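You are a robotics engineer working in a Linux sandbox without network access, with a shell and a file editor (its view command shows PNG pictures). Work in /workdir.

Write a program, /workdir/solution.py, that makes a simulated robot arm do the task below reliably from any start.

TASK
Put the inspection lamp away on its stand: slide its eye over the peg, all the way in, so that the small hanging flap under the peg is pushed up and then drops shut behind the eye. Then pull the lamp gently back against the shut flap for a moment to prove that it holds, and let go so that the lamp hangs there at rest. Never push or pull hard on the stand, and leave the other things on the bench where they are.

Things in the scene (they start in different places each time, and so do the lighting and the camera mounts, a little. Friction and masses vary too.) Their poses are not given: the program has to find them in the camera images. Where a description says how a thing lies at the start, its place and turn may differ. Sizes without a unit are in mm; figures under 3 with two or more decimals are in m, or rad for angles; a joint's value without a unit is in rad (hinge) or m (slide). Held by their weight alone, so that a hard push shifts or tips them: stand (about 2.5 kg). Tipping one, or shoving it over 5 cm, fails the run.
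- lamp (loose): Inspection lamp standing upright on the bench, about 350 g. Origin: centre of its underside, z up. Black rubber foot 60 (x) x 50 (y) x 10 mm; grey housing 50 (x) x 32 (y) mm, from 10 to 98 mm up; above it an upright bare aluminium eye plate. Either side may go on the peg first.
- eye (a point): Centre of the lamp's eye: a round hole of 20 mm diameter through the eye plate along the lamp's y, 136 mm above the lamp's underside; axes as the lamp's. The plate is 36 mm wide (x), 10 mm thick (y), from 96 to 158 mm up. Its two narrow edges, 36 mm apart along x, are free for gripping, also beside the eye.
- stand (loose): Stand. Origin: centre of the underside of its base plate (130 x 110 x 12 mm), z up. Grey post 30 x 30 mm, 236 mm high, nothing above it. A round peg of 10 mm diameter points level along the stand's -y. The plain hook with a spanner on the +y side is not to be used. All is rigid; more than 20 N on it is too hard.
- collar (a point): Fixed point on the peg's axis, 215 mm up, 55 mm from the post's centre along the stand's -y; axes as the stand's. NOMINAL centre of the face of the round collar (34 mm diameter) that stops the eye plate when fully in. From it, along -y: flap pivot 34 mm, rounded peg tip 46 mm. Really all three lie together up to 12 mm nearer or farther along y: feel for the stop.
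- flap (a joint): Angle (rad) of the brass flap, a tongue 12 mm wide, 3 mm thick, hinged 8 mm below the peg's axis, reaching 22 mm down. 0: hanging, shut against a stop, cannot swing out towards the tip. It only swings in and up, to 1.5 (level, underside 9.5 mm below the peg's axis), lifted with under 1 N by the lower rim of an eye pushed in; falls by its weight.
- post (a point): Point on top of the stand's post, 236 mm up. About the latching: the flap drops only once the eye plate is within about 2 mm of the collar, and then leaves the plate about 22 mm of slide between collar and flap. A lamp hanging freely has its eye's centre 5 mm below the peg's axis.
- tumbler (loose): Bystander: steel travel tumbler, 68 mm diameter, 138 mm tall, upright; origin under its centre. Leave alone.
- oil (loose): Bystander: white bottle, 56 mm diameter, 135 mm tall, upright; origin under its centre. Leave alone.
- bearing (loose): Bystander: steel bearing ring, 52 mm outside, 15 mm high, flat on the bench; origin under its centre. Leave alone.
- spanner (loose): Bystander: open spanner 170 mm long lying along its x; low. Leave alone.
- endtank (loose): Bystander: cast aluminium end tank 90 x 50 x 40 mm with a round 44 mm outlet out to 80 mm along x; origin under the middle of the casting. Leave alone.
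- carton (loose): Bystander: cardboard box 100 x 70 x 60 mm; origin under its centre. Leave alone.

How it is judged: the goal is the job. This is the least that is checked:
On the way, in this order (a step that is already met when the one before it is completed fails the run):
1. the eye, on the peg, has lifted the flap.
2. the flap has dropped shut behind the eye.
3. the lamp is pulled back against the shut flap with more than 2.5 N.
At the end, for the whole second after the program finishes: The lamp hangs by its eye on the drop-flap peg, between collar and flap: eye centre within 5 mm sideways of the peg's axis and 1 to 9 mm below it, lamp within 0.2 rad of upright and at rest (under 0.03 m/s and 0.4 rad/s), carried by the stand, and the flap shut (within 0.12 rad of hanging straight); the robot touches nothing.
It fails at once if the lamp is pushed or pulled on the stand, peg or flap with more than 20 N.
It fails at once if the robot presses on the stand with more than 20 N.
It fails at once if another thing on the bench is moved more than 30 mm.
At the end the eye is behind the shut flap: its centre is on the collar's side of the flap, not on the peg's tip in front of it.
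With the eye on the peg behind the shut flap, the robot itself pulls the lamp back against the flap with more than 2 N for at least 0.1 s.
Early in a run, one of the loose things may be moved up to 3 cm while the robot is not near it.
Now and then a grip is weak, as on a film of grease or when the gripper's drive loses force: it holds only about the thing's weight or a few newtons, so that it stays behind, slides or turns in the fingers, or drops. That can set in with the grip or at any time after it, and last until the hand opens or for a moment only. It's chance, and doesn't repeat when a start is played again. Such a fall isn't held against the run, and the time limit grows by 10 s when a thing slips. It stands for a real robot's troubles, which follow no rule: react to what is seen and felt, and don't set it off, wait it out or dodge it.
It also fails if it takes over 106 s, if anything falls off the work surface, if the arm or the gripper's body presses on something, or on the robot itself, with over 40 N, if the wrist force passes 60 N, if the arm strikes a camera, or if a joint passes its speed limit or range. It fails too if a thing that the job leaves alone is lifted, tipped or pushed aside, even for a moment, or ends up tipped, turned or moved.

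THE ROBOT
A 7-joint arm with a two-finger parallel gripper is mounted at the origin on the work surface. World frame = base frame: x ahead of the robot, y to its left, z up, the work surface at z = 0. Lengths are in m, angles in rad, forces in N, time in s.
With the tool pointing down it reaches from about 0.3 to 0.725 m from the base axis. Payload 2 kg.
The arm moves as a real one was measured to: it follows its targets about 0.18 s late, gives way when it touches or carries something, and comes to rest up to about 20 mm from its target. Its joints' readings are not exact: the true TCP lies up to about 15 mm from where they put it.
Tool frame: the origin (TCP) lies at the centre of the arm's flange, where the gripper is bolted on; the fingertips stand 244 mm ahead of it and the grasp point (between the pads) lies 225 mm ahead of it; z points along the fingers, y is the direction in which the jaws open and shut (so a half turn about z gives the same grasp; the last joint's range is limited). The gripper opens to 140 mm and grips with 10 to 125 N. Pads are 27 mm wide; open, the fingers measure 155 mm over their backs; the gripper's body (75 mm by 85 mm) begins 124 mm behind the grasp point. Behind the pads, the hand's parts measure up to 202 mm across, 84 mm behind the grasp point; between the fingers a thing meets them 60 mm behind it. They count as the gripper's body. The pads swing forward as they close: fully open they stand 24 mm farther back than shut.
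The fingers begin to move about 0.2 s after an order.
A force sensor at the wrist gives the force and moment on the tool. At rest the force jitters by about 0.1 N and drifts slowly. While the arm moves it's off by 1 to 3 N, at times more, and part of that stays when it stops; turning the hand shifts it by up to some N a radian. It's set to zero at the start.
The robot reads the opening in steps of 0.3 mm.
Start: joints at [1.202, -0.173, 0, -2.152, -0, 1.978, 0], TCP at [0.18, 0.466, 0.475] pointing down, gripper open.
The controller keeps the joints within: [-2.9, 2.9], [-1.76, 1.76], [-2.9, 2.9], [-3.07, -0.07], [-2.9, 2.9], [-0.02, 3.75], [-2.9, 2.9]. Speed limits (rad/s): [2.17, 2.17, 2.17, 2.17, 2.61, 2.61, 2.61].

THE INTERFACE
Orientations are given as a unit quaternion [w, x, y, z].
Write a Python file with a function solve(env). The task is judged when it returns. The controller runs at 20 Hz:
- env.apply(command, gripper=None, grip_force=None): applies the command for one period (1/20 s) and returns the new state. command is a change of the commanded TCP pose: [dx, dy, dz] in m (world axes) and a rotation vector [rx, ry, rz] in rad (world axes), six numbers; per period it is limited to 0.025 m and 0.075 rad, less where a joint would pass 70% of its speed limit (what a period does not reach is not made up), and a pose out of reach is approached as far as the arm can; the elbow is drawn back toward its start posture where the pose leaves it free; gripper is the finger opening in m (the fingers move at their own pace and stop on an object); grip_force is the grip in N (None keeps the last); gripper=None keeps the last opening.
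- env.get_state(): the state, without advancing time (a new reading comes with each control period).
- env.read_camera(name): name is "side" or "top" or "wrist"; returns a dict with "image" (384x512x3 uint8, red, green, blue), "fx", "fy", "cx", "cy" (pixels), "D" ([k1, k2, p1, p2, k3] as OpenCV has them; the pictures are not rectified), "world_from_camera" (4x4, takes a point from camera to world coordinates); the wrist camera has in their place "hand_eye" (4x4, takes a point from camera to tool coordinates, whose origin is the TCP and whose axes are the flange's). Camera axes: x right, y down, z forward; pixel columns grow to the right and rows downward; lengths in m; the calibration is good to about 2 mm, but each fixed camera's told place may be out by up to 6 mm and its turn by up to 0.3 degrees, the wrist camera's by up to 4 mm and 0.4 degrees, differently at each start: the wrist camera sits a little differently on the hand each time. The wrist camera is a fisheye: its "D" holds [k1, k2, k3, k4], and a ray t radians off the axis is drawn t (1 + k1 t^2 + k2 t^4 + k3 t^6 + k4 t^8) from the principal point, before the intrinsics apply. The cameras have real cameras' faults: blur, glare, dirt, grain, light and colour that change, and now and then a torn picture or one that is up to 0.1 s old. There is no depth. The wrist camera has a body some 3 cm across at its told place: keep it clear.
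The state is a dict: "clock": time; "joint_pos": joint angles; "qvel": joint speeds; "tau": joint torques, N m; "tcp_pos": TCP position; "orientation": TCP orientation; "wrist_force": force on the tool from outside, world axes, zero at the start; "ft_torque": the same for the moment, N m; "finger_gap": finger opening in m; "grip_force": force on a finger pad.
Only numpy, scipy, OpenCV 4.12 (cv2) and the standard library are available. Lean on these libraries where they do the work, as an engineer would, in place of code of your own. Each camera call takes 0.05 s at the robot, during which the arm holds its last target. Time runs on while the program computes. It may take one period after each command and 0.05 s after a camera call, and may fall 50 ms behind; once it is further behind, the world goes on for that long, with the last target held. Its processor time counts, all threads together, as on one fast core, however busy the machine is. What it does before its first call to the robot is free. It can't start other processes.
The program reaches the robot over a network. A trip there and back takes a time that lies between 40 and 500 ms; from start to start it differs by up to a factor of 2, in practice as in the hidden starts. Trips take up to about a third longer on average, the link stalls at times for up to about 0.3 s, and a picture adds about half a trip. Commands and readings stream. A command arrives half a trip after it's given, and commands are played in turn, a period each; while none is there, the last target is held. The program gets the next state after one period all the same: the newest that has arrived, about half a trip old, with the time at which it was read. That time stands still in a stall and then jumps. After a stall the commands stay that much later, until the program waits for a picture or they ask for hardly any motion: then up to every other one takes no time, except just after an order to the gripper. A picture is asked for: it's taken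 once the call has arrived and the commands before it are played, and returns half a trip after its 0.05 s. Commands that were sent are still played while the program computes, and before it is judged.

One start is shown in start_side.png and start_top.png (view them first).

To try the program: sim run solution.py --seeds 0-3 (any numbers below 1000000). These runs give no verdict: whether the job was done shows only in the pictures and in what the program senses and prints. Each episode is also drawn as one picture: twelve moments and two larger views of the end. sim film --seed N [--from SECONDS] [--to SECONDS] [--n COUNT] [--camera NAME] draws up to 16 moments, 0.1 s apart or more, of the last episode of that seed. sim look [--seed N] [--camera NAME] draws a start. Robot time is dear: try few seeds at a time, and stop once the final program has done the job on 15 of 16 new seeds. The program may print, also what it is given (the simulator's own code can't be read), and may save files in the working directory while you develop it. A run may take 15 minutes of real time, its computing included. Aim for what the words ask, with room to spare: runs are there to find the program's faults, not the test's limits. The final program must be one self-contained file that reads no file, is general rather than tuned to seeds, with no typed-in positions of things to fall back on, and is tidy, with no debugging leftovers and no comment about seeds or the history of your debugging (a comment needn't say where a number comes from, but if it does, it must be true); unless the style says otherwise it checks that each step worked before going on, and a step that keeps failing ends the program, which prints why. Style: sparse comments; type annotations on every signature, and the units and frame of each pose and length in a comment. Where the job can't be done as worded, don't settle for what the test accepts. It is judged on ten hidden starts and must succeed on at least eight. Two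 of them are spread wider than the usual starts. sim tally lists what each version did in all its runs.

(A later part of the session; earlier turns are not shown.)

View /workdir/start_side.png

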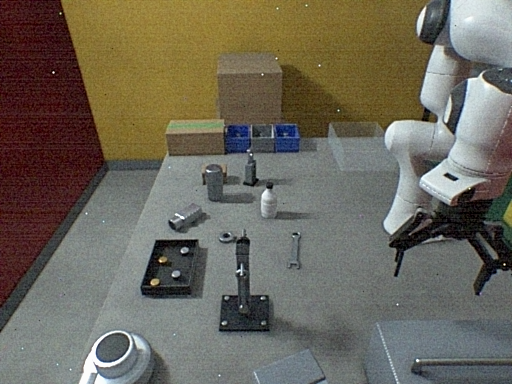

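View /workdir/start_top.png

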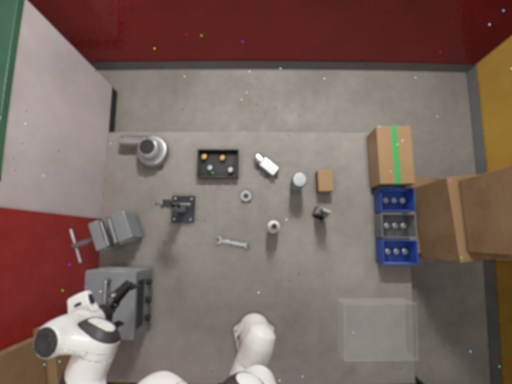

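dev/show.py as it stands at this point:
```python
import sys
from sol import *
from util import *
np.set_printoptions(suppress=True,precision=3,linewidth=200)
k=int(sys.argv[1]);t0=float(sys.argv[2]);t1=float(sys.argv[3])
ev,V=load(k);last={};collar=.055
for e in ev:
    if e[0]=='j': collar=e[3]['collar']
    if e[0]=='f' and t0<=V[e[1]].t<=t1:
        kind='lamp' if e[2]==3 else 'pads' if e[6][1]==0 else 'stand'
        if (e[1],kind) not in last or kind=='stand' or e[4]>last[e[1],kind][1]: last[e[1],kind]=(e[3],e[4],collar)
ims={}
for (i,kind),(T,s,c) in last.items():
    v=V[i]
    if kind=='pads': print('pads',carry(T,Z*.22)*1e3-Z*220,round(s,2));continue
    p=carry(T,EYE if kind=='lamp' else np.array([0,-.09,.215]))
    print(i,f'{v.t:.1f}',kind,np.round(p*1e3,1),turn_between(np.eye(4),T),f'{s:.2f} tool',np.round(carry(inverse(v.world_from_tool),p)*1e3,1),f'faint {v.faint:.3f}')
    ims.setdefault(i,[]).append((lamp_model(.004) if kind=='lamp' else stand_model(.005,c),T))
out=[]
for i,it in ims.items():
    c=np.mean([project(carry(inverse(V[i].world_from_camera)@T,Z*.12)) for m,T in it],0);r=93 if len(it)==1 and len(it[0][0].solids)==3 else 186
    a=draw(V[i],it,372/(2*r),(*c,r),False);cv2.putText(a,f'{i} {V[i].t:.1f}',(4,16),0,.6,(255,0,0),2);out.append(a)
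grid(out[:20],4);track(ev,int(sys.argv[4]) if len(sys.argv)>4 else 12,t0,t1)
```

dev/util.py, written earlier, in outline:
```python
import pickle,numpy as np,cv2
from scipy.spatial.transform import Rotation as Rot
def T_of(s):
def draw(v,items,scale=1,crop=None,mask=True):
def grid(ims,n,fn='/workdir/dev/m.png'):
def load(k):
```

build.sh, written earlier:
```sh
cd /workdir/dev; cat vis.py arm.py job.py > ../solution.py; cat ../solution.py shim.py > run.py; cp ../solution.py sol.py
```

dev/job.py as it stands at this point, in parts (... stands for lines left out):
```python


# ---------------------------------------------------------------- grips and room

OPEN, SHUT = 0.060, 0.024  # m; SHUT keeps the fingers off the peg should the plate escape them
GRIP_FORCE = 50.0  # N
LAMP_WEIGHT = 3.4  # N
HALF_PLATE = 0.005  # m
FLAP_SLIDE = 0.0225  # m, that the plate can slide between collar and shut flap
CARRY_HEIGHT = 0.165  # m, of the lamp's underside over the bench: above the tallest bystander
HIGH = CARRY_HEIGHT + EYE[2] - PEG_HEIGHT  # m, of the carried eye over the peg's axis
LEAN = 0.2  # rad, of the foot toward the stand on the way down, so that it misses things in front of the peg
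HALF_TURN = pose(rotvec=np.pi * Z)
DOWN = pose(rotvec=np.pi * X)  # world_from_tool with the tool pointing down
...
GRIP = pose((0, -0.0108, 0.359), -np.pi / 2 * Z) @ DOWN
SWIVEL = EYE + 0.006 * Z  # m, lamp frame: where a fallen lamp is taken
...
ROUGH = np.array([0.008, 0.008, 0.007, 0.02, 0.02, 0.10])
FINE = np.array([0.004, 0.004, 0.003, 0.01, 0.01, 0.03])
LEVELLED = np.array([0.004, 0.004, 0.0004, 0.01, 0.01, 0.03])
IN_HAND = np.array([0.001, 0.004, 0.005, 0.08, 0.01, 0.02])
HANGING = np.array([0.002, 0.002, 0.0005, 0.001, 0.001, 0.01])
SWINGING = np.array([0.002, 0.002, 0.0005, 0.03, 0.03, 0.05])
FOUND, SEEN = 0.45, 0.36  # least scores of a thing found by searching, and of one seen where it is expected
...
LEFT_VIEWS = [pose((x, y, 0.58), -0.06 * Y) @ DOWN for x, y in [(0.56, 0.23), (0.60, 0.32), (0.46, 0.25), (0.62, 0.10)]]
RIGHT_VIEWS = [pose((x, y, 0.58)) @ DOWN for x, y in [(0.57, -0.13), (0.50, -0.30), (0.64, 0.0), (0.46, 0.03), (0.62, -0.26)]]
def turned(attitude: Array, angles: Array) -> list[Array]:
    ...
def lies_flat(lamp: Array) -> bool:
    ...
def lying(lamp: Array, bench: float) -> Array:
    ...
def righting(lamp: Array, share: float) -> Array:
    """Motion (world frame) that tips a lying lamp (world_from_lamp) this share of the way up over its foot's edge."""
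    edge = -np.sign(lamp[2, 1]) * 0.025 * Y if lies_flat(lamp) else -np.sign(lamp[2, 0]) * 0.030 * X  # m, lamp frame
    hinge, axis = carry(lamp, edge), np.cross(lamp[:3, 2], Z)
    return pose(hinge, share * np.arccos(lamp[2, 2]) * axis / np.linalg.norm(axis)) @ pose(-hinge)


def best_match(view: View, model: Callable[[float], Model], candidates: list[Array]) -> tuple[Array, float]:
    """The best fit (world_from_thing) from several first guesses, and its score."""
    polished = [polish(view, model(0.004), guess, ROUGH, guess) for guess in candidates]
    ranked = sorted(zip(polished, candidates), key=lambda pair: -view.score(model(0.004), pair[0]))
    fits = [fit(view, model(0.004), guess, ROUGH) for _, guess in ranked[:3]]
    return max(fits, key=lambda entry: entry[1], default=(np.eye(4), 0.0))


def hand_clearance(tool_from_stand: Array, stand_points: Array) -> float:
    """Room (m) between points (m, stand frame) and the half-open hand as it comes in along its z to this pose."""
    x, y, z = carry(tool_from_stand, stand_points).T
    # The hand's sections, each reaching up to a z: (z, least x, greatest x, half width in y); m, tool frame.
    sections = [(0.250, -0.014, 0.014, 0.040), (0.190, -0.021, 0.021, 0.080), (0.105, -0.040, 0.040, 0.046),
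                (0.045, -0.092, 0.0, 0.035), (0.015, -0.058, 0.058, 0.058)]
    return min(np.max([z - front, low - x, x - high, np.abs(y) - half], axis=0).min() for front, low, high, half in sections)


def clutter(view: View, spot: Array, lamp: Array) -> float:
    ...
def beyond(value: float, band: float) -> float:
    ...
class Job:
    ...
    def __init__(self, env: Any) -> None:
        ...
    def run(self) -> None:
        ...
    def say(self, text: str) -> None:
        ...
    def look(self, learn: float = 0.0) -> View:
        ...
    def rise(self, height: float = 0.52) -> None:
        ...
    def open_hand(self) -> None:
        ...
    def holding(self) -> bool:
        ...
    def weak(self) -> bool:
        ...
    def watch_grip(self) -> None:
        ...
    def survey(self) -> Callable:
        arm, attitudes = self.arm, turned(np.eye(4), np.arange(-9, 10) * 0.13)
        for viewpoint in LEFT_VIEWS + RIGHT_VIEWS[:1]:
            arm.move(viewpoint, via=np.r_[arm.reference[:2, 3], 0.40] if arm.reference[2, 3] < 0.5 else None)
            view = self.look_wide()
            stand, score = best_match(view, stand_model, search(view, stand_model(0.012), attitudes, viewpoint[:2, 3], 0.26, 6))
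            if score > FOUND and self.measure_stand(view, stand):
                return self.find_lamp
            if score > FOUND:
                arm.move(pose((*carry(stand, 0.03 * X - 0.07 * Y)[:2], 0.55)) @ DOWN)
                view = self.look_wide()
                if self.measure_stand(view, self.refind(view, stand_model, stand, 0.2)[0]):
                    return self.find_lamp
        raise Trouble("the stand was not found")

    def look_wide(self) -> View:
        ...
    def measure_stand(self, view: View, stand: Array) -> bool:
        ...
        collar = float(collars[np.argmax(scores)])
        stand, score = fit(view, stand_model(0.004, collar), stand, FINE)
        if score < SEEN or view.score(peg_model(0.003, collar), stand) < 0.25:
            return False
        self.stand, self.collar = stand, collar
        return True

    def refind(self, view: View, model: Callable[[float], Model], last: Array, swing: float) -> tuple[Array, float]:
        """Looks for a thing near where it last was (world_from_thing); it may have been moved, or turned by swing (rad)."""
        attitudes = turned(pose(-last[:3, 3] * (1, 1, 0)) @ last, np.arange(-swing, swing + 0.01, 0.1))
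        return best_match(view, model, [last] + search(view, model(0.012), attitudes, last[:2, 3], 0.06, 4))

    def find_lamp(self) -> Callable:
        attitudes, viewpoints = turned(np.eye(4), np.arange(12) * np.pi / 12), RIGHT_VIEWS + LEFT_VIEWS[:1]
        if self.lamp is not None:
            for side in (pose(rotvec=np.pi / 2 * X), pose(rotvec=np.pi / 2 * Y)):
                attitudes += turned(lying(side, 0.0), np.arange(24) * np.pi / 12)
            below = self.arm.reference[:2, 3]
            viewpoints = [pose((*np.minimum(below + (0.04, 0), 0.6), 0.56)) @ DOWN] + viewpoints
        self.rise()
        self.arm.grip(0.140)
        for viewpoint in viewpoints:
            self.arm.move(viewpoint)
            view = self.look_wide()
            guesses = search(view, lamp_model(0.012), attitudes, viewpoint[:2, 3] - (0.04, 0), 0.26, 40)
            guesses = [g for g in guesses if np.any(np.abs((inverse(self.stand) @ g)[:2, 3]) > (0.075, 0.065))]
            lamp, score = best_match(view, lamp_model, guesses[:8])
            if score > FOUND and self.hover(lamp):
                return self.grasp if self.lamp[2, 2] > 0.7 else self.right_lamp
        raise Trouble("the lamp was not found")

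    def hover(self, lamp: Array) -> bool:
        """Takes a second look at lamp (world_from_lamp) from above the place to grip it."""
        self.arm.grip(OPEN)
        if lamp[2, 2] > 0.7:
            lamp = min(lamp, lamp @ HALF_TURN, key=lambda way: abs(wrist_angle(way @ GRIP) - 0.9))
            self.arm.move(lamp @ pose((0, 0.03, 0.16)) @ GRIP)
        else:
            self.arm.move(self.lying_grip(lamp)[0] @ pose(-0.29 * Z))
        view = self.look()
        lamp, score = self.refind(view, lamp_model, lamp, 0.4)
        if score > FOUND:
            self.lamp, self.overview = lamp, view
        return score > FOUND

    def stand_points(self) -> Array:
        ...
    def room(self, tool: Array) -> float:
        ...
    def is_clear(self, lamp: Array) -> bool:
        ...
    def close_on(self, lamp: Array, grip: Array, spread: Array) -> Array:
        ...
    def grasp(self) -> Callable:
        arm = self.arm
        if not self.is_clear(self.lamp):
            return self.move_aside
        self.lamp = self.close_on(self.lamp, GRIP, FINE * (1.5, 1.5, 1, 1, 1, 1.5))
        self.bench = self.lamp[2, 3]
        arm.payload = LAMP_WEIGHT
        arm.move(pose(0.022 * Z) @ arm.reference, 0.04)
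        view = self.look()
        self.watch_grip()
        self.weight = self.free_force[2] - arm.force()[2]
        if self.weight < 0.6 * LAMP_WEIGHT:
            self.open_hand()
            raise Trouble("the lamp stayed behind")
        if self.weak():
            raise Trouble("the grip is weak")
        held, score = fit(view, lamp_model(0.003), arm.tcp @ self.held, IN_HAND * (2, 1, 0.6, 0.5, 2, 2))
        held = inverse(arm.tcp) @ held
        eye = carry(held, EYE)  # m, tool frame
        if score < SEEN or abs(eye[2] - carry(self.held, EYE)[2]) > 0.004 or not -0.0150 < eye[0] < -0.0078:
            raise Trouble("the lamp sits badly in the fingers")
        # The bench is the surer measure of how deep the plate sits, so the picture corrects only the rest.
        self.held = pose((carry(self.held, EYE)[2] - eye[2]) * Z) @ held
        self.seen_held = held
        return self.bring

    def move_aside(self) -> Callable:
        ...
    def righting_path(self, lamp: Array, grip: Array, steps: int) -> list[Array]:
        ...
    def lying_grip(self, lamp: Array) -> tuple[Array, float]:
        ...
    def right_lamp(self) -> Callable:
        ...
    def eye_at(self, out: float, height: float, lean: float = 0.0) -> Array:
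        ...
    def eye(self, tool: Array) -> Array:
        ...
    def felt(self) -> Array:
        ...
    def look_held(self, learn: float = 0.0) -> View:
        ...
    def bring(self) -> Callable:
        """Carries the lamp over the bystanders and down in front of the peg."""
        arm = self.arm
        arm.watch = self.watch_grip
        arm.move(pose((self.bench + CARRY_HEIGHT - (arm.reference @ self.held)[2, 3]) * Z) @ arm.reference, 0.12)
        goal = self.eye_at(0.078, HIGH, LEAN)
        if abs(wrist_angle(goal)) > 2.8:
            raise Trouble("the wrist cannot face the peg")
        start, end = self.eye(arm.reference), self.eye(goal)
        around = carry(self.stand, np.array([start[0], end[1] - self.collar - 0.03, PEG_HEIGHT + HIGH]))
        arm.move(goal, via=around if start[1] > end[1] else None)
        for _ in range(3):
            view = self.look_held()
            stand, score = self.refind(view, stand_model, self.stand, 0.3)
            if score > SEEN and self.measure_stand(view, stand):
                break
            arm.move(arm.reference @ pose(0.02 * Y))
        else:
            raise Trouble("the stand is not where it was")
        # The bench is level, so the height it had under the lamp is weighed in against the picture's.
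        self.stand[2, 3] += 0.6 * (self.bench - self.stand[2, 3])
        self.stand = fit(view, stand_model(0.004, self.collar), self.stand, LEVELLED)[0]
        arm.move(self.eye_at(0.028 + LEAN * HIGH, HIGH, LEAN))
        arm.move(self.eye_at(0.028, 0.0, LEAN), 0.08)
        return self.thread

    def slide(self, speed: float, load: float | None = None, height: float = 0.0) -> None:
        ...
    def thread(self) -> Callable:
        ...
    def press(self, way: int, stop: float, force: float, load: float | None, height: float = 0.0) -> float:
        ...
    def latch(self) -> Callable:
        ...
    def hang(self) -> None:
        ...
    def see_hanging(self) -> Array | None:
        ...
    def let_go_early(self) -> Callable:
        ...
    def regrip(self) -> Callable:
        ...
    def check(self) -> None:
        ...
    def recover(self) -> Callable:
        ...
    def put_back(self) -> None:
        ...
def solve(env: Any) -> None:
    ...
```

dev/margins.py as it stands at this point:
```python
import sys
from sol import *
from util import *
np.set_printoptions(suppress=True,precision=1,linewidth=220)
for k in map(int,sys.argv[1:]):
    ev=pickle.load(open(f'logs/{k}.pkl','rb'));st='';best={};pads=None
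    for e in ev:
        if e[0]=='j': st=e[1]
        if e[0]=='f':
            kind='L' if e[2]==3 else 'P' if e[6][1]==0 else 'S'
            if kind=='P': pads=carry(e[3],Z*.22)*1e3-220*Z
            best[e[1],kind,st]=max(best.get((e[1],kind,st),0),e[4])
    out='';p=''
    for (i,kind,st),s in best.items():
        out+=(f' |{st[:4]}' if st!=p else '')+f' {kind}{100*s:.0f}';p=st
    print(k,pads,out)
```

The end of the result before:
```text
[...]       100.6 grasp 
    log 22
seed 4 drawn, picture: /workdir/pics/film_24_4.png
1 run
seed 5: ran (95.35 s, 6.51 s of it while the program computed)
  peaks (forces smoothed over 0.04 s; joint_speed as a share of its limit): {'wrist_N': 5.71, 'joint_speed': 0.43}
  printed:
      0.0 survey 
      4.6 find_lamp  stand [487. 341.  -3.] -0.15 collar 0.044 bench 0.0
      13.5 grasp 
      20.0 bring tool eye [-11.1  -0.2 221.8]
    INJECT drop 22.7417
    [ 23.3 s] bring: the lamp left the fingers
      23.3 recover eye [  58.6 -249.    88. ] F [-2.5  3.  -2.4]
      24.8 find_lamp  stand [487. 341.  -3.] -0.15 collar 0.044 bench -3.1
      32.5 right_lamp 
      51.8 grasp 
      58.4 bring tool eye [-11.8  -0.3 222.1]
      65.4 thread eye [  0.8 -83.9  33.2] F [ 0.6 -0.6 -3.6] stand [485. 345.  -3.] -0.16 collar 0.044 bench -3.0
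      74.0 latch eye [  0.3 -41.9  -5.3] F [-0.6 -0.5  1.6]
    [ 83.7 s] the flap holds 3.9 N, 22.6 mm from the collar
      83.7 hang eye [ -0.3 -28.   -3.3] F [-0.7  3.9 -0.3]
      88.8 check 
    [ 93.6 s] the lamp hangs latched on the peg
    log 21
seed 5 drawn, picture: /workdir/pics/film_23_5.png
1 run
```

```bash
cd /workdir/dev; python3 show.py 21 49 53; python3 show.py 22 24 98; python3 -c "
from sol import *
from util import *
ev,V=load(22)
grid([draw(v,[],.65,None,False) for v in V if 24<v.t<79][:12],3,'m3.png')"
```

View /workdir/dev/m.png

View /workdir/dev/m3.png

```text
10 51.8 lamp [479.9  77.4 132.7] [-0.011  0.011  1.974] 0.71 tool [ 28.7  33.3 387. ] faint 0.030
9 29.6 lamp [468.  -90.   20.3] [ 1.819  0.73  -1.734] 0.51 tool [-103.    63.5  540.1] faint 0.030
10 33.8 lamp [460.4 -81.7  17.3] [ 1.89   0.636 -1.818] 0.50 tool [  5.3  -6.9 532.8] faint 0.030
11 37.2 lamp [467.5 -83.8  21. ] [ 1.88   0.674 -1.776] 0.33 tool [ 16.    5.2 286.5] faint 0.030
12 41.3 lamp [550.5 -15.  136.4] [ 0.012 -0.008  0.8  ] 0.60 tool [ 54.3 -70.1 422.5] faint 0.030
13 45.4 lamp [547.2 -10.1 138.3] [-0.036 -0.025  0.761] 0.40 tool [ 14.3  -7.2 378. ] faint 0.030
14 47.8 lamp [559.4 -25.  146.8] [-0.     0.013  0.785] 0.47 tool [  -9.6 -108.1  432. ] faint 0.030
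15 51.7 lamp [553.8 -18.9 142.3] [ 0.033 -0.001  0.791] 0.44 tool [ 11.5  -2.6 388.4] faint 0.030
16 54.5 lamp [556.2 -34.2  18.3] [-0.524  1.587  0.732] 0.41 tool [  61.2 -276.8  555.3] faint 0.030
17 58.2 lamp [550.8 -17.  138.3] [-0.003 -0.008  0.788] 0.59 tool [-87.8  23.5 440.8] faint 0.030
18 62.2 lamp [548.9 -11.5 133.5] [-0.028 -0.026  0.778] 0.45 tool [ 12.8  -6.8 389. ] faint 0.030
19 64.6 lamp [469.8 -95.6  29.4] [ 1.808  0.543 -1.555] 0.49 tool [ 15.3 121.1 553.9] faint 0.030
20 68.5 lamp [ 478.3 -105.1   39.3] [ 1.802  0.688 -1.627] 0.49 tool [  1.6  16.6 517.6] faint 0.030
21 71.5 lamp [555.9 -10.3 122.4] [-0.051  0.013  2.379] 0.53 tool [-37.2   2.4 436.8] faint 0.030
22 77.6 lamp [547.  -14.  103.1] [ 0.002 -0.076 -0.775] 0.52 tool [ 22.2   0.8 402.8] faint 0.030
23 79.8 lamp [548.5  -5.8 101.5] [-0.001 -0.092 -0.76 ] 0.50 tool [-21.3   3.3 286.3] faint 0.030
24 82.2 lamp [549.   -2.8 100.2] [-0.018 -0.092 -0.769] 0.51 tool [-18.3  -1.  223.1] faint 0.030
25 83.7 lamp [548.2  -3.   96.5] [-0.022 -0.099 -0.763] 0.54 tool [-13.1  -0.9 227.5] faint 0.030
27 89.9 lamp [552.5 -10.1 100.8] [-0.042 -0.109 -0.751] 0.55 tool [ 19.8  -8.4 374.9] faint 0.030
28 92.1 lamp [552.4  -5.4 105. ] [-0.03  -0.108 -0.752] 0.52 tool [-13.2   2.5 276.7] faint 0.030
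29 94.2 lamp [552.6  -2.3 109.2] [-0.04  -0.107 -0.747] 0.49 tool [-11.8   0.1 217.5] faint 0.030
```

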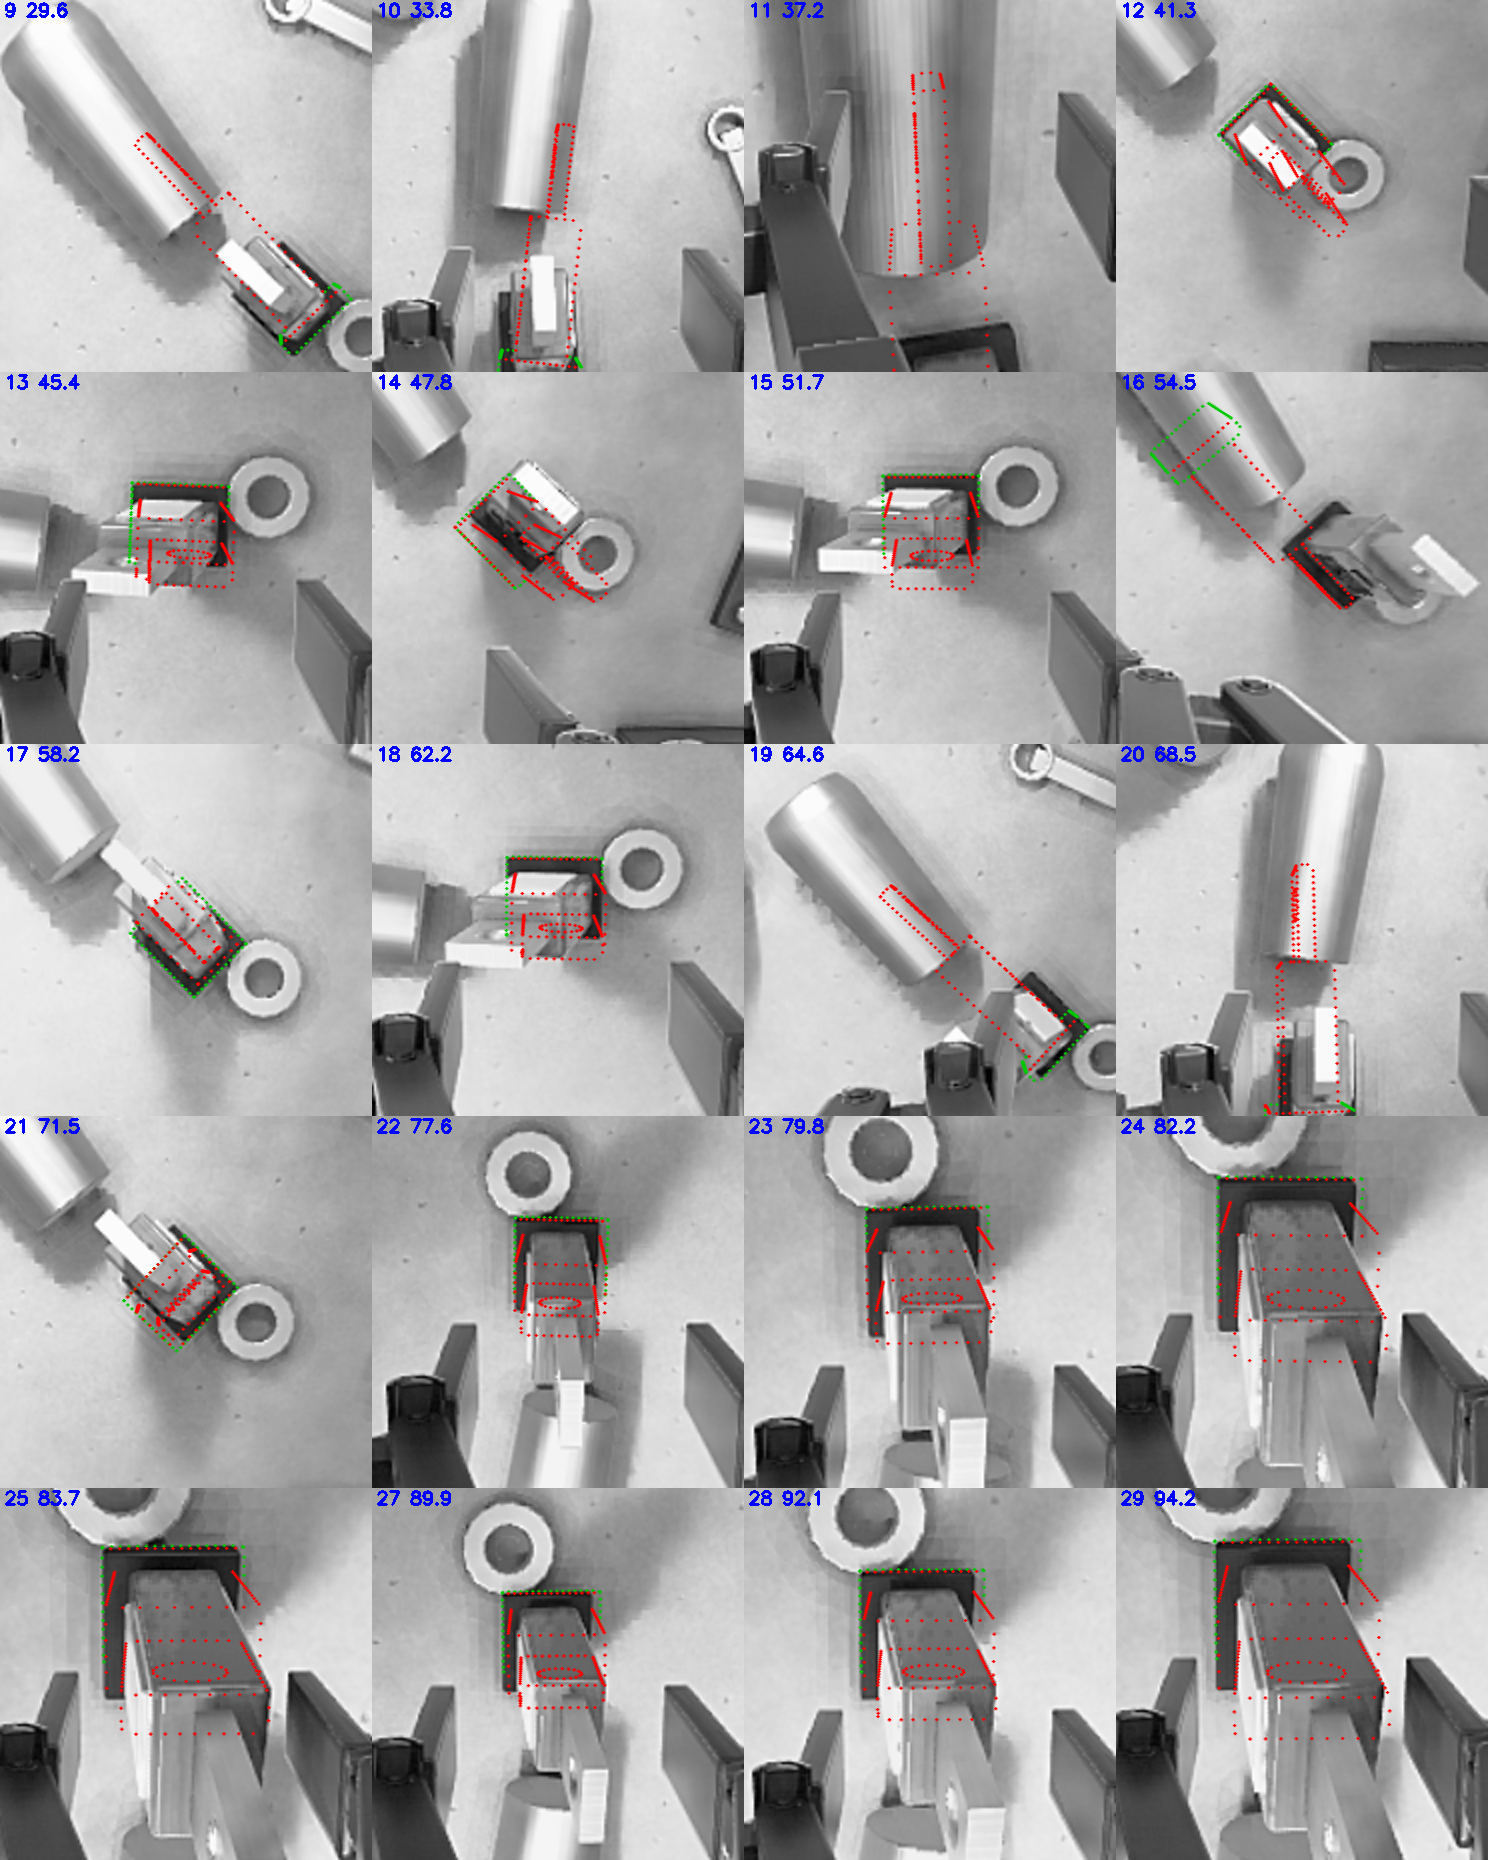

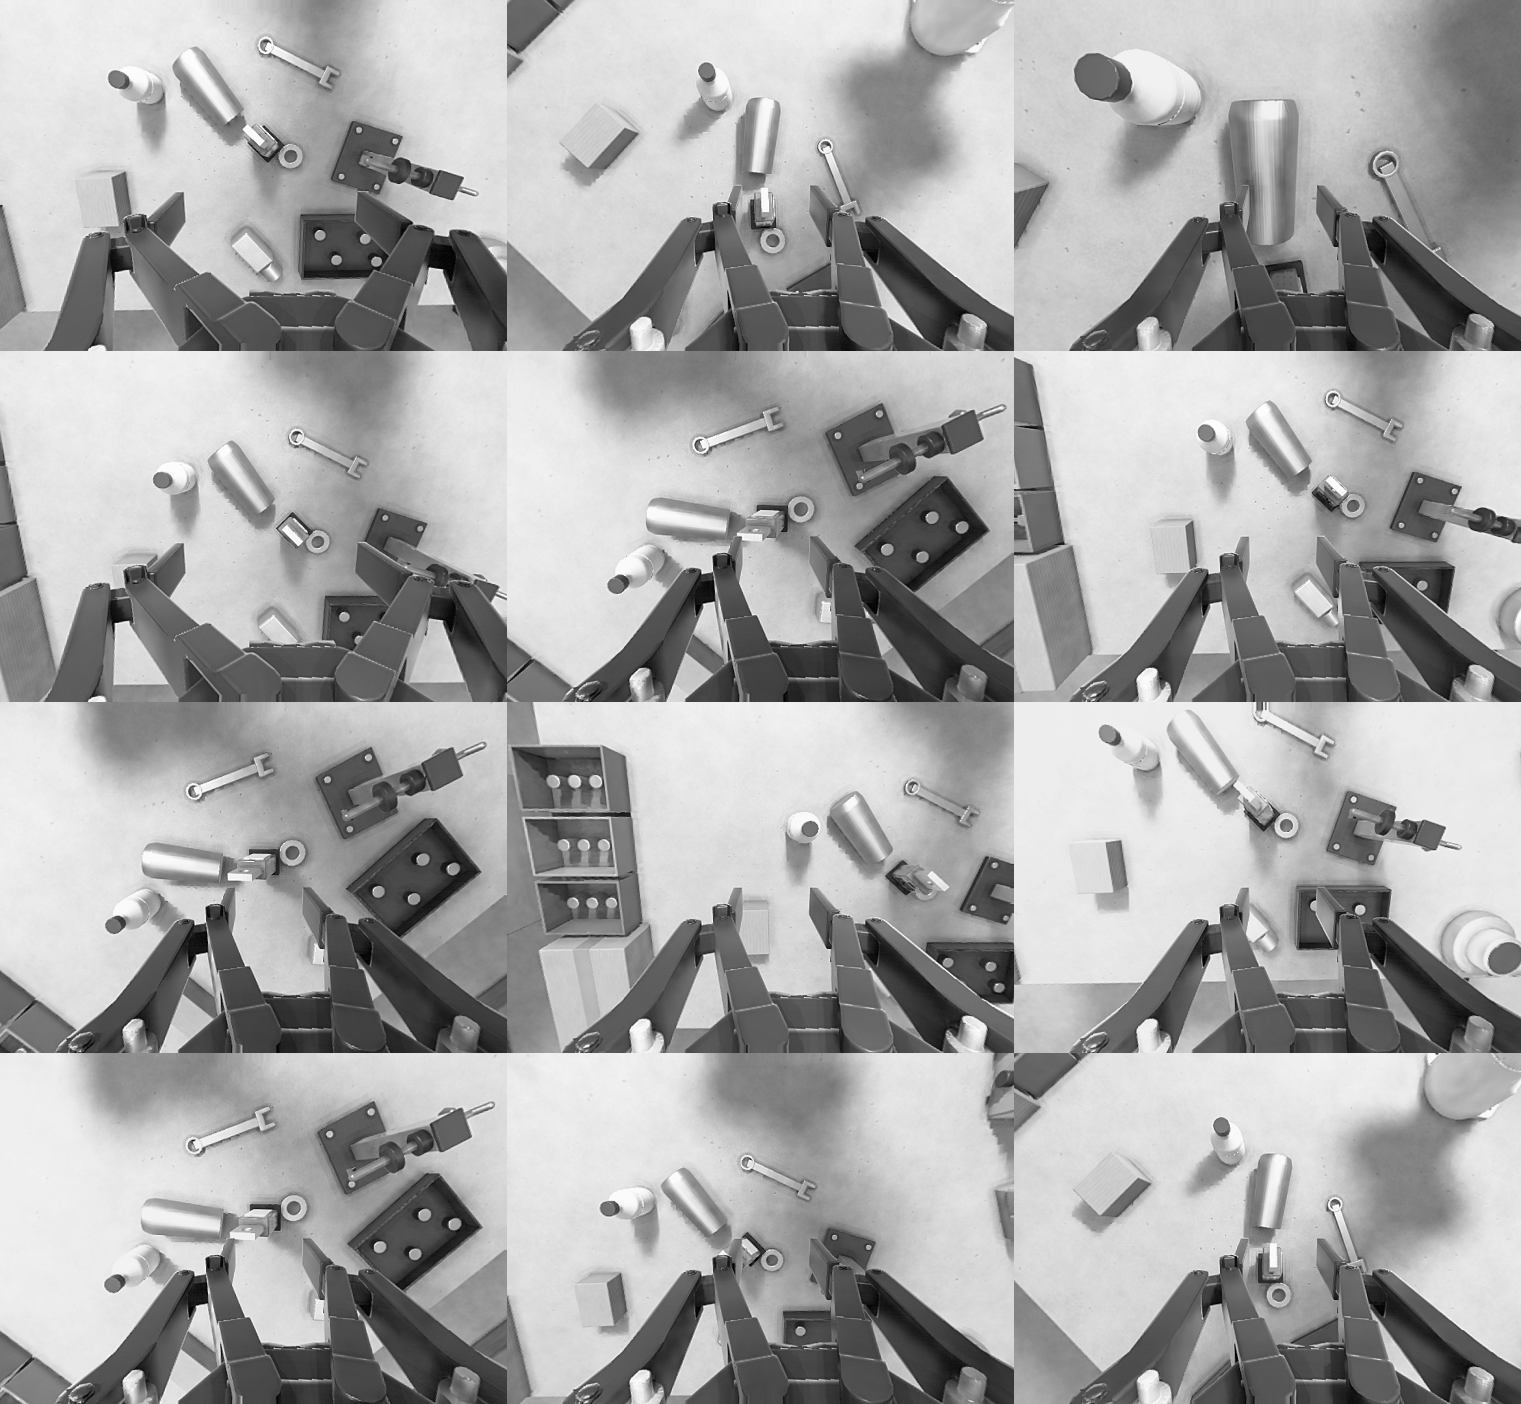

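```bash
cd /workdir/dev; python3 - <<'E'
s=open('job.py').read()
def rep(a,b):
    global s
    assert s.count(a)==1,a
    s=s.replace(a,b)
rep('''def hand_clearance(''','''def best_lamp(view: View, guesses: list[Array], fallen: bool) -> tuple[Array, float]:
    """The best fit (world_from_lamp) and its score; a lamp that has fallen may also stand tilted on something."""
    best = best_match(view, lamp_model, guesses)
    if fallen and best[1] < 0.63:
        tilts = [pose(0.025 * abs(angle) * Z, angle * axis) for angle in np.arange(-7, 8) * 0.05 for axis in (X, Y)]
        tilted = [guess @ tilt for guess in [g for g in guesses if g[2, 2] > 0.7][:3] for tilt in tilts]
        model = lamp_model(0.006)
        tilted = sorted((polish(view, model, g, ROUGH, g) for g in tilted), key=lambda lamp: -view.score(model, lamp))
        best = max(best, best_match(view, lamp_model, tilted[:3]), key=lambda entry: entry[1])
    return best


def hand_clearance(''')
rep('''    def refind(self, view: View, model: Callable[[float], Model], last: Array, swing: float) -> tuple[Array, float]:
        """Looks for a thing near where it last was (world_from_thing); it may have been moved, or turned by swing (rad)."""
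        attitudes = turned(pose(-last[:3, 3] * (1, 1, 0)) @ last, np.arange(-swing, swing + 0.01, 0.1))
        return best_match(view, model, [last] + search(view, model(0.012), attitudes, last[:2, 3], 0.06, 4))

''','')
rep('''def best_match(''','''def nearby(view: View, model: Callable[[float], Model], last: Array) -> list[Array]:
    """First guesses (world_from_thing) for a thing that may have been moved a little from last (world_from_thing)."""
    attitudes = turned(pose(-last[:3, 3] * (1, 1, 0)) @ last, np.arange(-3, 4) * 0.1)
    return [last] + search(view, model(0.012), attitudes, last[:2, 3], 0.06, 4)


def best_match(''')
rep("self.refind(view, stand_model, stand, 0.2)[0]","best_match(view, stand_model, nearby(view, stand_model, stand))[0]")
rep("self.refind(view, stand_model, self.stand, 0.3)","best_match(view, stand_model, nearby(view, stand_model, self.stand))")
rep("self.refind(view, lamp_model, lamp, 0.4)","best_lamp(view, nearby(view, lamp_model, lamp), self.lamp is not None)")
rep('''        self.arm.grip(0.140)
        for viewpoint in viewpoints:
''','''        for count, viewpoint in enumerate(viewpoints):
            self.arm.grip(WIDE)
''')
rep("best_match(view, lamp_model, guesses[:8])\n            if score > FOUND and self.hover(lamp):","best_lamp(view, guesses[:8], self.lamp is not None)\n            if score > FOUND and self.hover(lamp, 0.57 - 0.02 * count):")
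rep('''def hover(self, lamp: Array) -> bool:
        """Takes a second look at lamp (world_from_lamp) from above the place to grip it."""''','''def hover(self, lamp: Array, least_score: float = 0.52) -> bool:
        """Takes a second look at lamp (world_from_lamp) from above the place to grip it."""''')
rep('''        if score > FOUND:
            self.lamp, self.overview = lamp, view
        return score > FOUND''','''        if score > least_score:
            self.lamp, self.overview = lamp, view
        return score > least_score''')
rep("OPEN, SHUT = 0.060, 0.024  # m; SHUT","WIDE, OPEN, SHUT = 0.140, 0.060, 0.024  # m of opening; SHUT")
rep("        self.bench = self.lamp[2, 3]\n","        if self.lamp[2, 2] > np.cos(0.08):\n            self.bench = self.lamp[2, 3]\n")
open('job.py','w').write(s)
s=open('arm.py').read().replace('bearing(','azimuth(');open('arm.py','w').write(s)
E
sh build.sh; OMP_NUM_THREADS=1 python3 - <<'E'
from sol import *
from util import *
import time
np.set_printoptions(suppress=True,precision=3)
ev,V=load(22);ims=[]
att=turned(np.eye(4), np.arange(12) * np.pi / 12)
for side in (pose(rotvec=np.pi / 2 * X), pose(rotvec=np.pi / 2 * Y)): att += turned(lying(side, 0.0), np.arange(24) * np.pi / 12)
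S=pose((.59,.197,0),-.29*Z)
for i in (9,12,14,17,21):
    v=V[i];t=time.process_time();g=search(v,lamp_model(.012),att,v.world_from_tool[:2,3]-(.04,0),.26,40);t1=time.process_time()
    g=[x for x in g if np.any(np.abs((inverse(S) @ x)[:2, 3]) > (0.075, 0.065))]
    L,s=best_lamp(v,g[:8],True);print(i,L[:3,3],turn_between(np.eye(4),L),round(s,2),round(t1-t,1),round(time.process_time()-t1,1))
    ims.append(draw(v,[(lamp_model(.004),L)],2,(*project(carry(inverse(v.world_from_camera)@L,Z*.08)),90),False))
for i in (13,15,18):
    v=V[i];L,s=best_lamp(v,nearby(v,lamp_model,pose((.55,-.013,0),.78*Z)),True);print(i,L[:3,3],turn_between(np.eye(4),L),round(s,2))
    ims.append(draw(v,[(lamp_model(.004),L)],2,(*project(carry(inverse(v.world_from_camera)@L,Z*.08)),90),False))
grid(ims,4)
for k in (14,15,16,17,18,19,21):
    ev=pickle.load(open(f'logs/{k}.pkl','rb'));d=[e for e in ev if e[0]=='j' and e[1]=='check'][0][3]
    last=[e for e in ev if e[0]=='c'][-1][2]
    f=np.array([(e[3]['wrist_force']-d['free'])@d['stand'][:3,:3] for e in ev if e[0]=='a' and e[3]['clock']>[x for x in ev if x[0]=='j' and x[1]=='latch'][0][2]])
    print(k,'after release',(last['wrist_force']-d['free'])@d['stand'][:3,:3],'max push/pull',f[:,1].min().round(1),f[:,1].max().round(1),'s>3N',(f[:,1]>3).sum()/20,'lat',np.abs(f[:,0]).max().round(1))
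E
```

View /workdir/dev/m.png

```bash
cd /workdir; awk '/^class Job/,/def righting_path/' solution.py
```

```text
9 [ 0.552 -0.014  0.003] [ 0.084 -0.236  0.8  ] 0.78 8.1 4.6
12 [ 0.551 -0.013  0.006] [ 0.088 -0.238  0.807] 0.79 6.9 6.4
14 [ 0.55  -0.014  0.004] [ 0.092 -0.235  0.796] 0.71 7.8 6.5
17 [ 0.553 -0.016  0.005] [ 0.086 -0.234  0.782] 0.68 8.2 6.3
21 [ 0.553 -0.014  0.001] [ 0.086 -0.239  0.803] 0.76 8.1 6.4
13 [ 0.554 -0.012 -0.001] [ 0.091 -0.238  0.794] 0.68
15 [ 0.554 -0.014  0.001] [ 0.085 -0.24   0.801] 0.7
18 [ 0.554 -0.013  0.   ] [ 0.088 -0.237  0.796] 0.69
14 after release [-0.053  0.143  3.57 ] max push/pull -3.4 4.2 s>3N 2.0 lat 1.6
15 after release [0.161 0.245 3.854] max push/pull -3.3 3.9 s>3N 1.5 lat 1.0
16 after release [0.06  0.092 3.148] max push/pull -3.4 4.1 s>3N 1.85 lat 1.2
17 after release [ 0.059 -0.072  3.412] max push/pull -3.4 4.1 s>3N 1.8 lat 1.2
18 after release [-0.015 -0.462  2.809] max push/pull -3.3 3.9 s>3N 1.85 lat 1.5
19 after release [-0.013 -0.126  2.862] max push/pull -3.3 3.9 s>3N 2.0 lat 1.2
21 after release [-0.143  0.175  3.379] max push/pull -3.4 4.1 s>3N 1.65 lat 1.5
```

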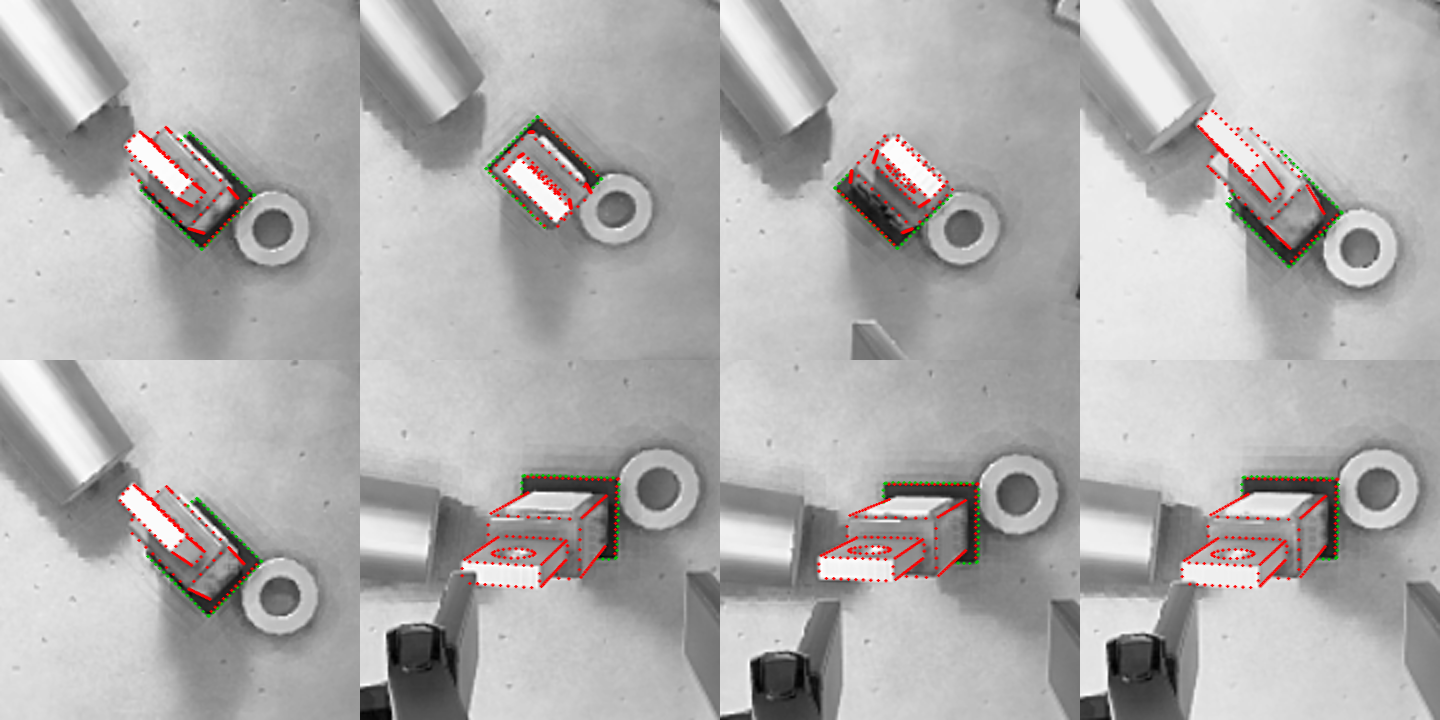

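```text
class Job:
    """Each step checks its own result and returns the next step, or raises Trouble."""

    def __init__(self, env: Any) -> None:
        self.arm = Arm(env)
        self.stand = np.eye(4)  # world_from_stand
        self.collar = COLLAR_DISTANCE  # m, along the stand's -y
        self.lamp: Array | None = None  # world_from_lamp where it last rested on the bench
        self.overview: View | None = None  # the lamp and its surroundings there
        self.hanging = np.eye(4)  # world_from_lamp where it last hung
        self.held: Array | None = None  # tool_from_lamp
        self.seen_held = np.eye(4)  # tool_from_lamp by the picture alone, to tell slips by
        self.bench = 0.0  # m, world z that the arm's readings give the bench under the lamp
        self.weight = LAMP_WEIGHT  # N
        self.on_peg = False
        self.slipped = False
        self.wide_pictures = [env.read_camera("wrist")["image"]]
        self.free_force = np.zeros(3)  # N, world axes: the reading with the lamp held clear of everything

    def run(self) -> None:
        failures: dict[str, int] = {}
        step: Callable | None = self.survey
        while step is not None:
            try:
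                step = step()
            except Trouble as trouble:
                self.arm.watch = None
                name = step.__name__
                failures[name] = failures.get(name, 0) + 1
                self.say(f"{name}: {trouble}")
                if step in (self.survey, self.find_lamp) or failures[name] > 3:
                    self.say(f"giving up: {name} keeps failing")
                    return
                step = self.recover
        self.say("the lamp hangs latched on the peg")

    def say(self, text: str) -> None:
        print(f"[{self.arm.clock:5.1f} s] {text}")

    def look(self, learn: float = 0.0) -> View:
        view = self.arm.look()
        self.arm.anchor(learn)
        return view

    def rise(self, height: float = 0.52) -> None:
        """Backs out along the fingers until the TCP is at height (m, world z)."""
        if self.arm.reference[2, 3] < height - 0.01:
            self.arm.move(self.arm.reference @ pose((self.arm.reference[2, 3] - height) * Z))

    def open_hand(self) -> None:
        self.arm.watch = None
        self.arm.grip(OPEN)
        self.arm.payload, self.held = 0.0, None
        self.arm.hold(0.5)

    def holding(self) -> bool:
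        return self.held is not None and 0.030 < self.arm.gap < 0.042

    def weak(self) -> bool:
        return self.arm.state["grip_force"] < 0.6 * GRIP_FORCE

    def watch_grip(self) -> None:
        if not self.holding():
            raise Trouble("the lamp left the fingers")

    # ------------------------------------------------------------ finding things

    def survey(self) -> Callable:
        arm, attitudes = self.arm, turned(np.eye(4), np.arange(-9, 10) * 0.13)
        for viewpoint in LEFT_VIEWS + RIGHT_VIEWS[:1]:
            arm.move(viewpoint, via=np.r_[arm.reference[:2, 3], 0.40] if arm.reference[2, 3] < 0.5 else None)
            view = self.look_wide()
            stand, score = best_match(view, stand_model, search(view, stand_model(0.012), attitudes, viewpoint[:2, 3], 0.26, 6))
            if score > FOUND and self.measure_stand(view, stand):
                return self.find_lamp
            if score > FOUND:
                arm.move(pose((*carry(stand, 0.03 * X - 0.07 * Y)[:2], 0.55)) @ DOWN)
                view = self.look_wide()
                if self.measure_stand(view, best_match(view, stand_model, nearby(view, stand_model, stand))[0]):
                    return self.find_lamp
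        raise Trouble("the stand was not found")

    def look_wide(self) -> View:
        """A view with the hand wide open, which also corrects the camera's told place by where the pads appear."""
        arm = self.arm
        shot = arm.shoot()
        arm.anchor()
        if self.lamp is None:
            # The pads stay put from picture to picture, so in the mean the bench behind them fades.
            self.wide_pictures.append(shot["image"])
            mean = View({**shot, "image": np.mean(self.wide_pictures, 0).astype(np.uint8)}, np.eye(4), shot["hand_eye"], arm.gap)
            mean.usable = mean.inside.astype(np.float32)
            error, score = fit(mean, pads_model(arm.gap), np.eye(4), np.array([0.003] * 3 + [0.002] * 3))
            arm.tool_from_camera = (inverse(error) if score > FOUND else np.eye(4)) @ shot["hand_eye"]
        return View(shot, arm.tcp, arm.tool_from_camera, arm.gap)

    def measure_stand(self, view: View, stand: Array) -> bool:
        """Finds how far out the collar sits on a stand seen at this pose (world_from_stand), then refits the whole."""
        collars = COLLAR_DISTANCE + np.arange(-13, 14) * 0.001
        scores = [view.score(peg_model(0.003, collar), stand) for collar in collars]
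        collar = float(collars[np.argmax(scores)])
        stand, score = fit(view, stand_model(0.004, collar), stand, FINE)
        if score < SEEN or view.score(peg_model(0.003, collar), stand) < 0.25:
            return False
        self.stand, self.collar = stand, collar
        return True

    def find_lamp(self) -> Callable:
        attitudes, viewpoints = turned(np.eye(4), np.arange(12) * np.pi / 12), RIGHT_VIEWS + LEFT_VIEWS[:1]
        if self.lamp is not None:
            for side in (pose(rotvec=np.pi / 2 * X), pose(rotvec=np.pi / 2 * Y)):
                attitudes += turned(lying(side, 0.0), np.arange(24) * np.pi / 12)
            below = self.arm.reference[:2, 3]
            viewpoints = [pose((*np.minimum(below + (0.04, 0), 0.6), 0.56)) @ DOWN] + viewpoints
        self.rise()
        for count, viewpoint in enumerate(viewpoints):
            self.arm.grip(WIDE)
            self.arm.move(viewpoint)
            view = self.look_wide()
            guesses = search(view, lamp_model(0.012), attitudes, viewpoint[:2, 3] - (0.04, 0), 0.26, 40)
            guesses = [g for g in guesses if np.any(np.abs((inverse(self.stand) @ g)[:2, 3]) > (0.075, 0.065))]
            lamp, score = best_lamp(view, guesses[:8], self.lamp is not None)
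            if score > FOUND and self.hover(lamp, 0.57 - 0.02 * count):
                return self.grasp if self.lamp[2, 2] > 0.7 else self.right_lamp
        raise Trouble("the lamp was not found")

    def hover(self, lamp: Array, least_score: float = 0.52) -> bool:
        """Takes a second look at lamp (world_from_lamp) from above the place to grip it."""
        self.arm.grip(OPEN)
        if lamp[2, 2] > 0.7:
            lamp = min(lamp, lamp @ HALF_TURN, key=lambda way: abs(wrist_angle(way @ GRIP) - 0.9))
            self.arm.move(lamp @ pose((0, 0.03, 0.16)) @ GRIP)
        else:
            self.arm.move(self.lying_grip(lamp)[0] @ pose(-0.29 * Z))
        view = self.look()
        lamp, score = best_lamp(view, nearby(view, lamp_model, lamp), self.lamp is not None)
        if score > least_score:
            self.lamp, self.overview = lamp, view
        return score > least_score

    def stand_points(self) -> Array:
        """Points (m, stand frame) along the post, the hook, and the peg with its flap."""
        tip = -self.collar - PEG_LENGTH
        lines = [((x, y, 0.012), (x, y, 0.236)) for x in (-0.015, 0.015) for y in (-0.015, 0.015)]
        lines += [((x, 0.06, z), (x, tip + back, z)) for x in (-0.006, 0.006) for z, back in ((0.215, 0), (0.185, 0.010))]
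        return np.vstack([np.linspace(start, end, 20) for start, end in lines])

    def room(self, tool: Array) -> float:
        """Room (m) between the stand and the hand on its way to tool (world_from_tool)."""
        return hand_clearance(inverse(tool) @ self.stand, self.stand_points())

    def is_clear(self, lamp: Array) -> bool:
        """Whether a lamp standing here (world_from_lamp) can be gripped and lifted past the stand."""
        points = carry(inverse(lamp) @ self.stand, self.stand_points())
        return self.room(lamp @ GRIP) > 0.010 and (np.abs(points[:, :2]) - (0.030, 0.025)).max(1).min() > 0.014

    # ------------------------------------------------------------ taking the lamp

    def close_on(self, lamp: Array, grip: Array, spread: Array) -> Array:
        """Comes in along the fingers to grip (lamp_from_tool) on lamp (world_from_lamp), steering by sight,
        and closes the hand. Returns the lamp's pose as last seen."""
        arm = self.arm
        arm.move(lamp @ grip @ pose(-0.062 * Z))
        for attempt in range(5):
            seen, score = fit(self.look(0.6 if attempt else 0.0), lamp_model(0.003), lamp, spread)
            if score < SEEN:
                continue
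            lamp = seen
            miss = np.abs(difference(grip @ GRASP_POINT, inverse(lamp) @ arm.tcp @ GRASP_POINT))
            if np.all(miss < (0.0025, 0.0015 + 0.0005 * attempt, 0.006, 0.05, 0.05, 0.06)):
                break
            arm.move(lamp @ grip, 0.05)
        else:
            raise Trouble("the hand was not seen to come to the plate")
        self.free_force = arm.force()
        arm.grip(SHUT if abs(grip[0, 1]) > 0.7 else 0.0, GRIP_FORCE)
        arm.hold(0.5)
        self.held, self.slipped = inverse(arm.tcp) @ lamp, False
        return lamp

    def grasp(self) -> Callable:
        arm = self.arm
        if not self.is_clear(self.lamp):
            return self.move_aside
        self.lamp = self.close_on(self.lamp, GRIP, FINE * (1.5, 1.5, 1, 1, 1, 1.5))
        if self.lamp[2, 2] > np.cos(0.08):
            self.bench = self.lamp[2, 3]
        arm.payload = LAMP_WEIGHT
        arm.move(pose(0.022 * Z) @ arm.reference, 0.04)
        view = self.look()
        self.watch_grip()
        self.weight = self.free_force[2] - arm.force()[2]
        if self.weight < 0.6 * LAMP_WEIGHT:
            self.open_hand()
            raise Trouble("the lamp stayed behind")
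        if self.weak():
            raise Trouble("the grip is weak")
        held, score = fit(view, lamp_model(0.003), arm.tcp @ self.held, IN_HAND * (2, 1, 0.6, 0.5, 2, 2))
        held = inverse(arm.tcp) @ held
        eye = carry(held, EYE)  # m, tool frame
        if score < SEEN or abs(eye[2] - carry(self.held, EYE)[2]) > 0.004 or not -0.0150 < eye[0] < -0.0078:
            raise Trouble("the lamp sits badly in the fingers")
        # The bench is the surer measure of how deep the plate sits, so the picture corrects only the rest.
        self.held = pose((carry(self.held, EYE)[2] - eye[2]) * Z) @ held
        self.seen_held = held
        return self.bring

    def move_aside(self) -> Callable:
        """Shifts a lamp that stands too near the peg to a free patch of bench, by whichever grip has room."""
        arm, lamp = self.arm, self.lamp
        straight = pose(-GRIP[1, 3] * Y) @ GRIP
        grips = [pose(rotvec=quarters * np.pi / 2 * Z) @ pose(EYE, lean * X) @ pose(0.008 * Z - EYE) @ straight
                 for lean in (0, 0.35, -0.35) for quarters in range(4)]
        grip = max((g for g in grips if abs(wrist_angle(lamp @ g)) < 2.5), key=lambda g: min(self.room(lamp @ g), 0.015))
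        away = lamp[:3, 3] - carry(self.stand, -(self.collar + 0.03) * Y)
        shifts = [length * pose(rotvec=angle * Z)[:3, 0] for length in (0.03, 0.05, 0.07, 0.09) for angle in np.arange(16) * np.pi / 8]
        shifts = [s for s in shifts if s @ away > 0.3 * np.linalg.norm(s) * np.linalg.norm(away) and self.is_clear(pose(0.8 * s) @ lamp)]
        if self.room(lamp @ grip) < 0.003 or not shifts:
            raise Trouble("the stand leaves no room to grip the lamp")
        shift = min(shifts, key=lambda s: clutter(self.overview, lamp[:3, 3] + s, lamp) + 0.2 * np.linalg.norm(s))
        arm.move(lamp @ grip @ pose(-0.16 * Z))
        lamp = self.close_on(lamp, grip, FINE * 1.5)
        arm.payload = LAMP_WEIGHT
        arm.move(pose(0.010 * Z) @ arm.reference, 0.04)
        arm.move(pose(shift) @ arm.reference, 0.06)
        arm.settle()
        arm.lower(0.025, 0.012, 2.0)
        self.open_hand()
        self.rise()
        if not self.hover(pose(shift) @ lamp) or not self.is_clear(self.lamp):
            raise Trouble("the lamp did not come clear of the stand")
        return self.grasp

    def righting_path(self, lamp: Array, grip: Array, steps: int) -> list[Array]:
```

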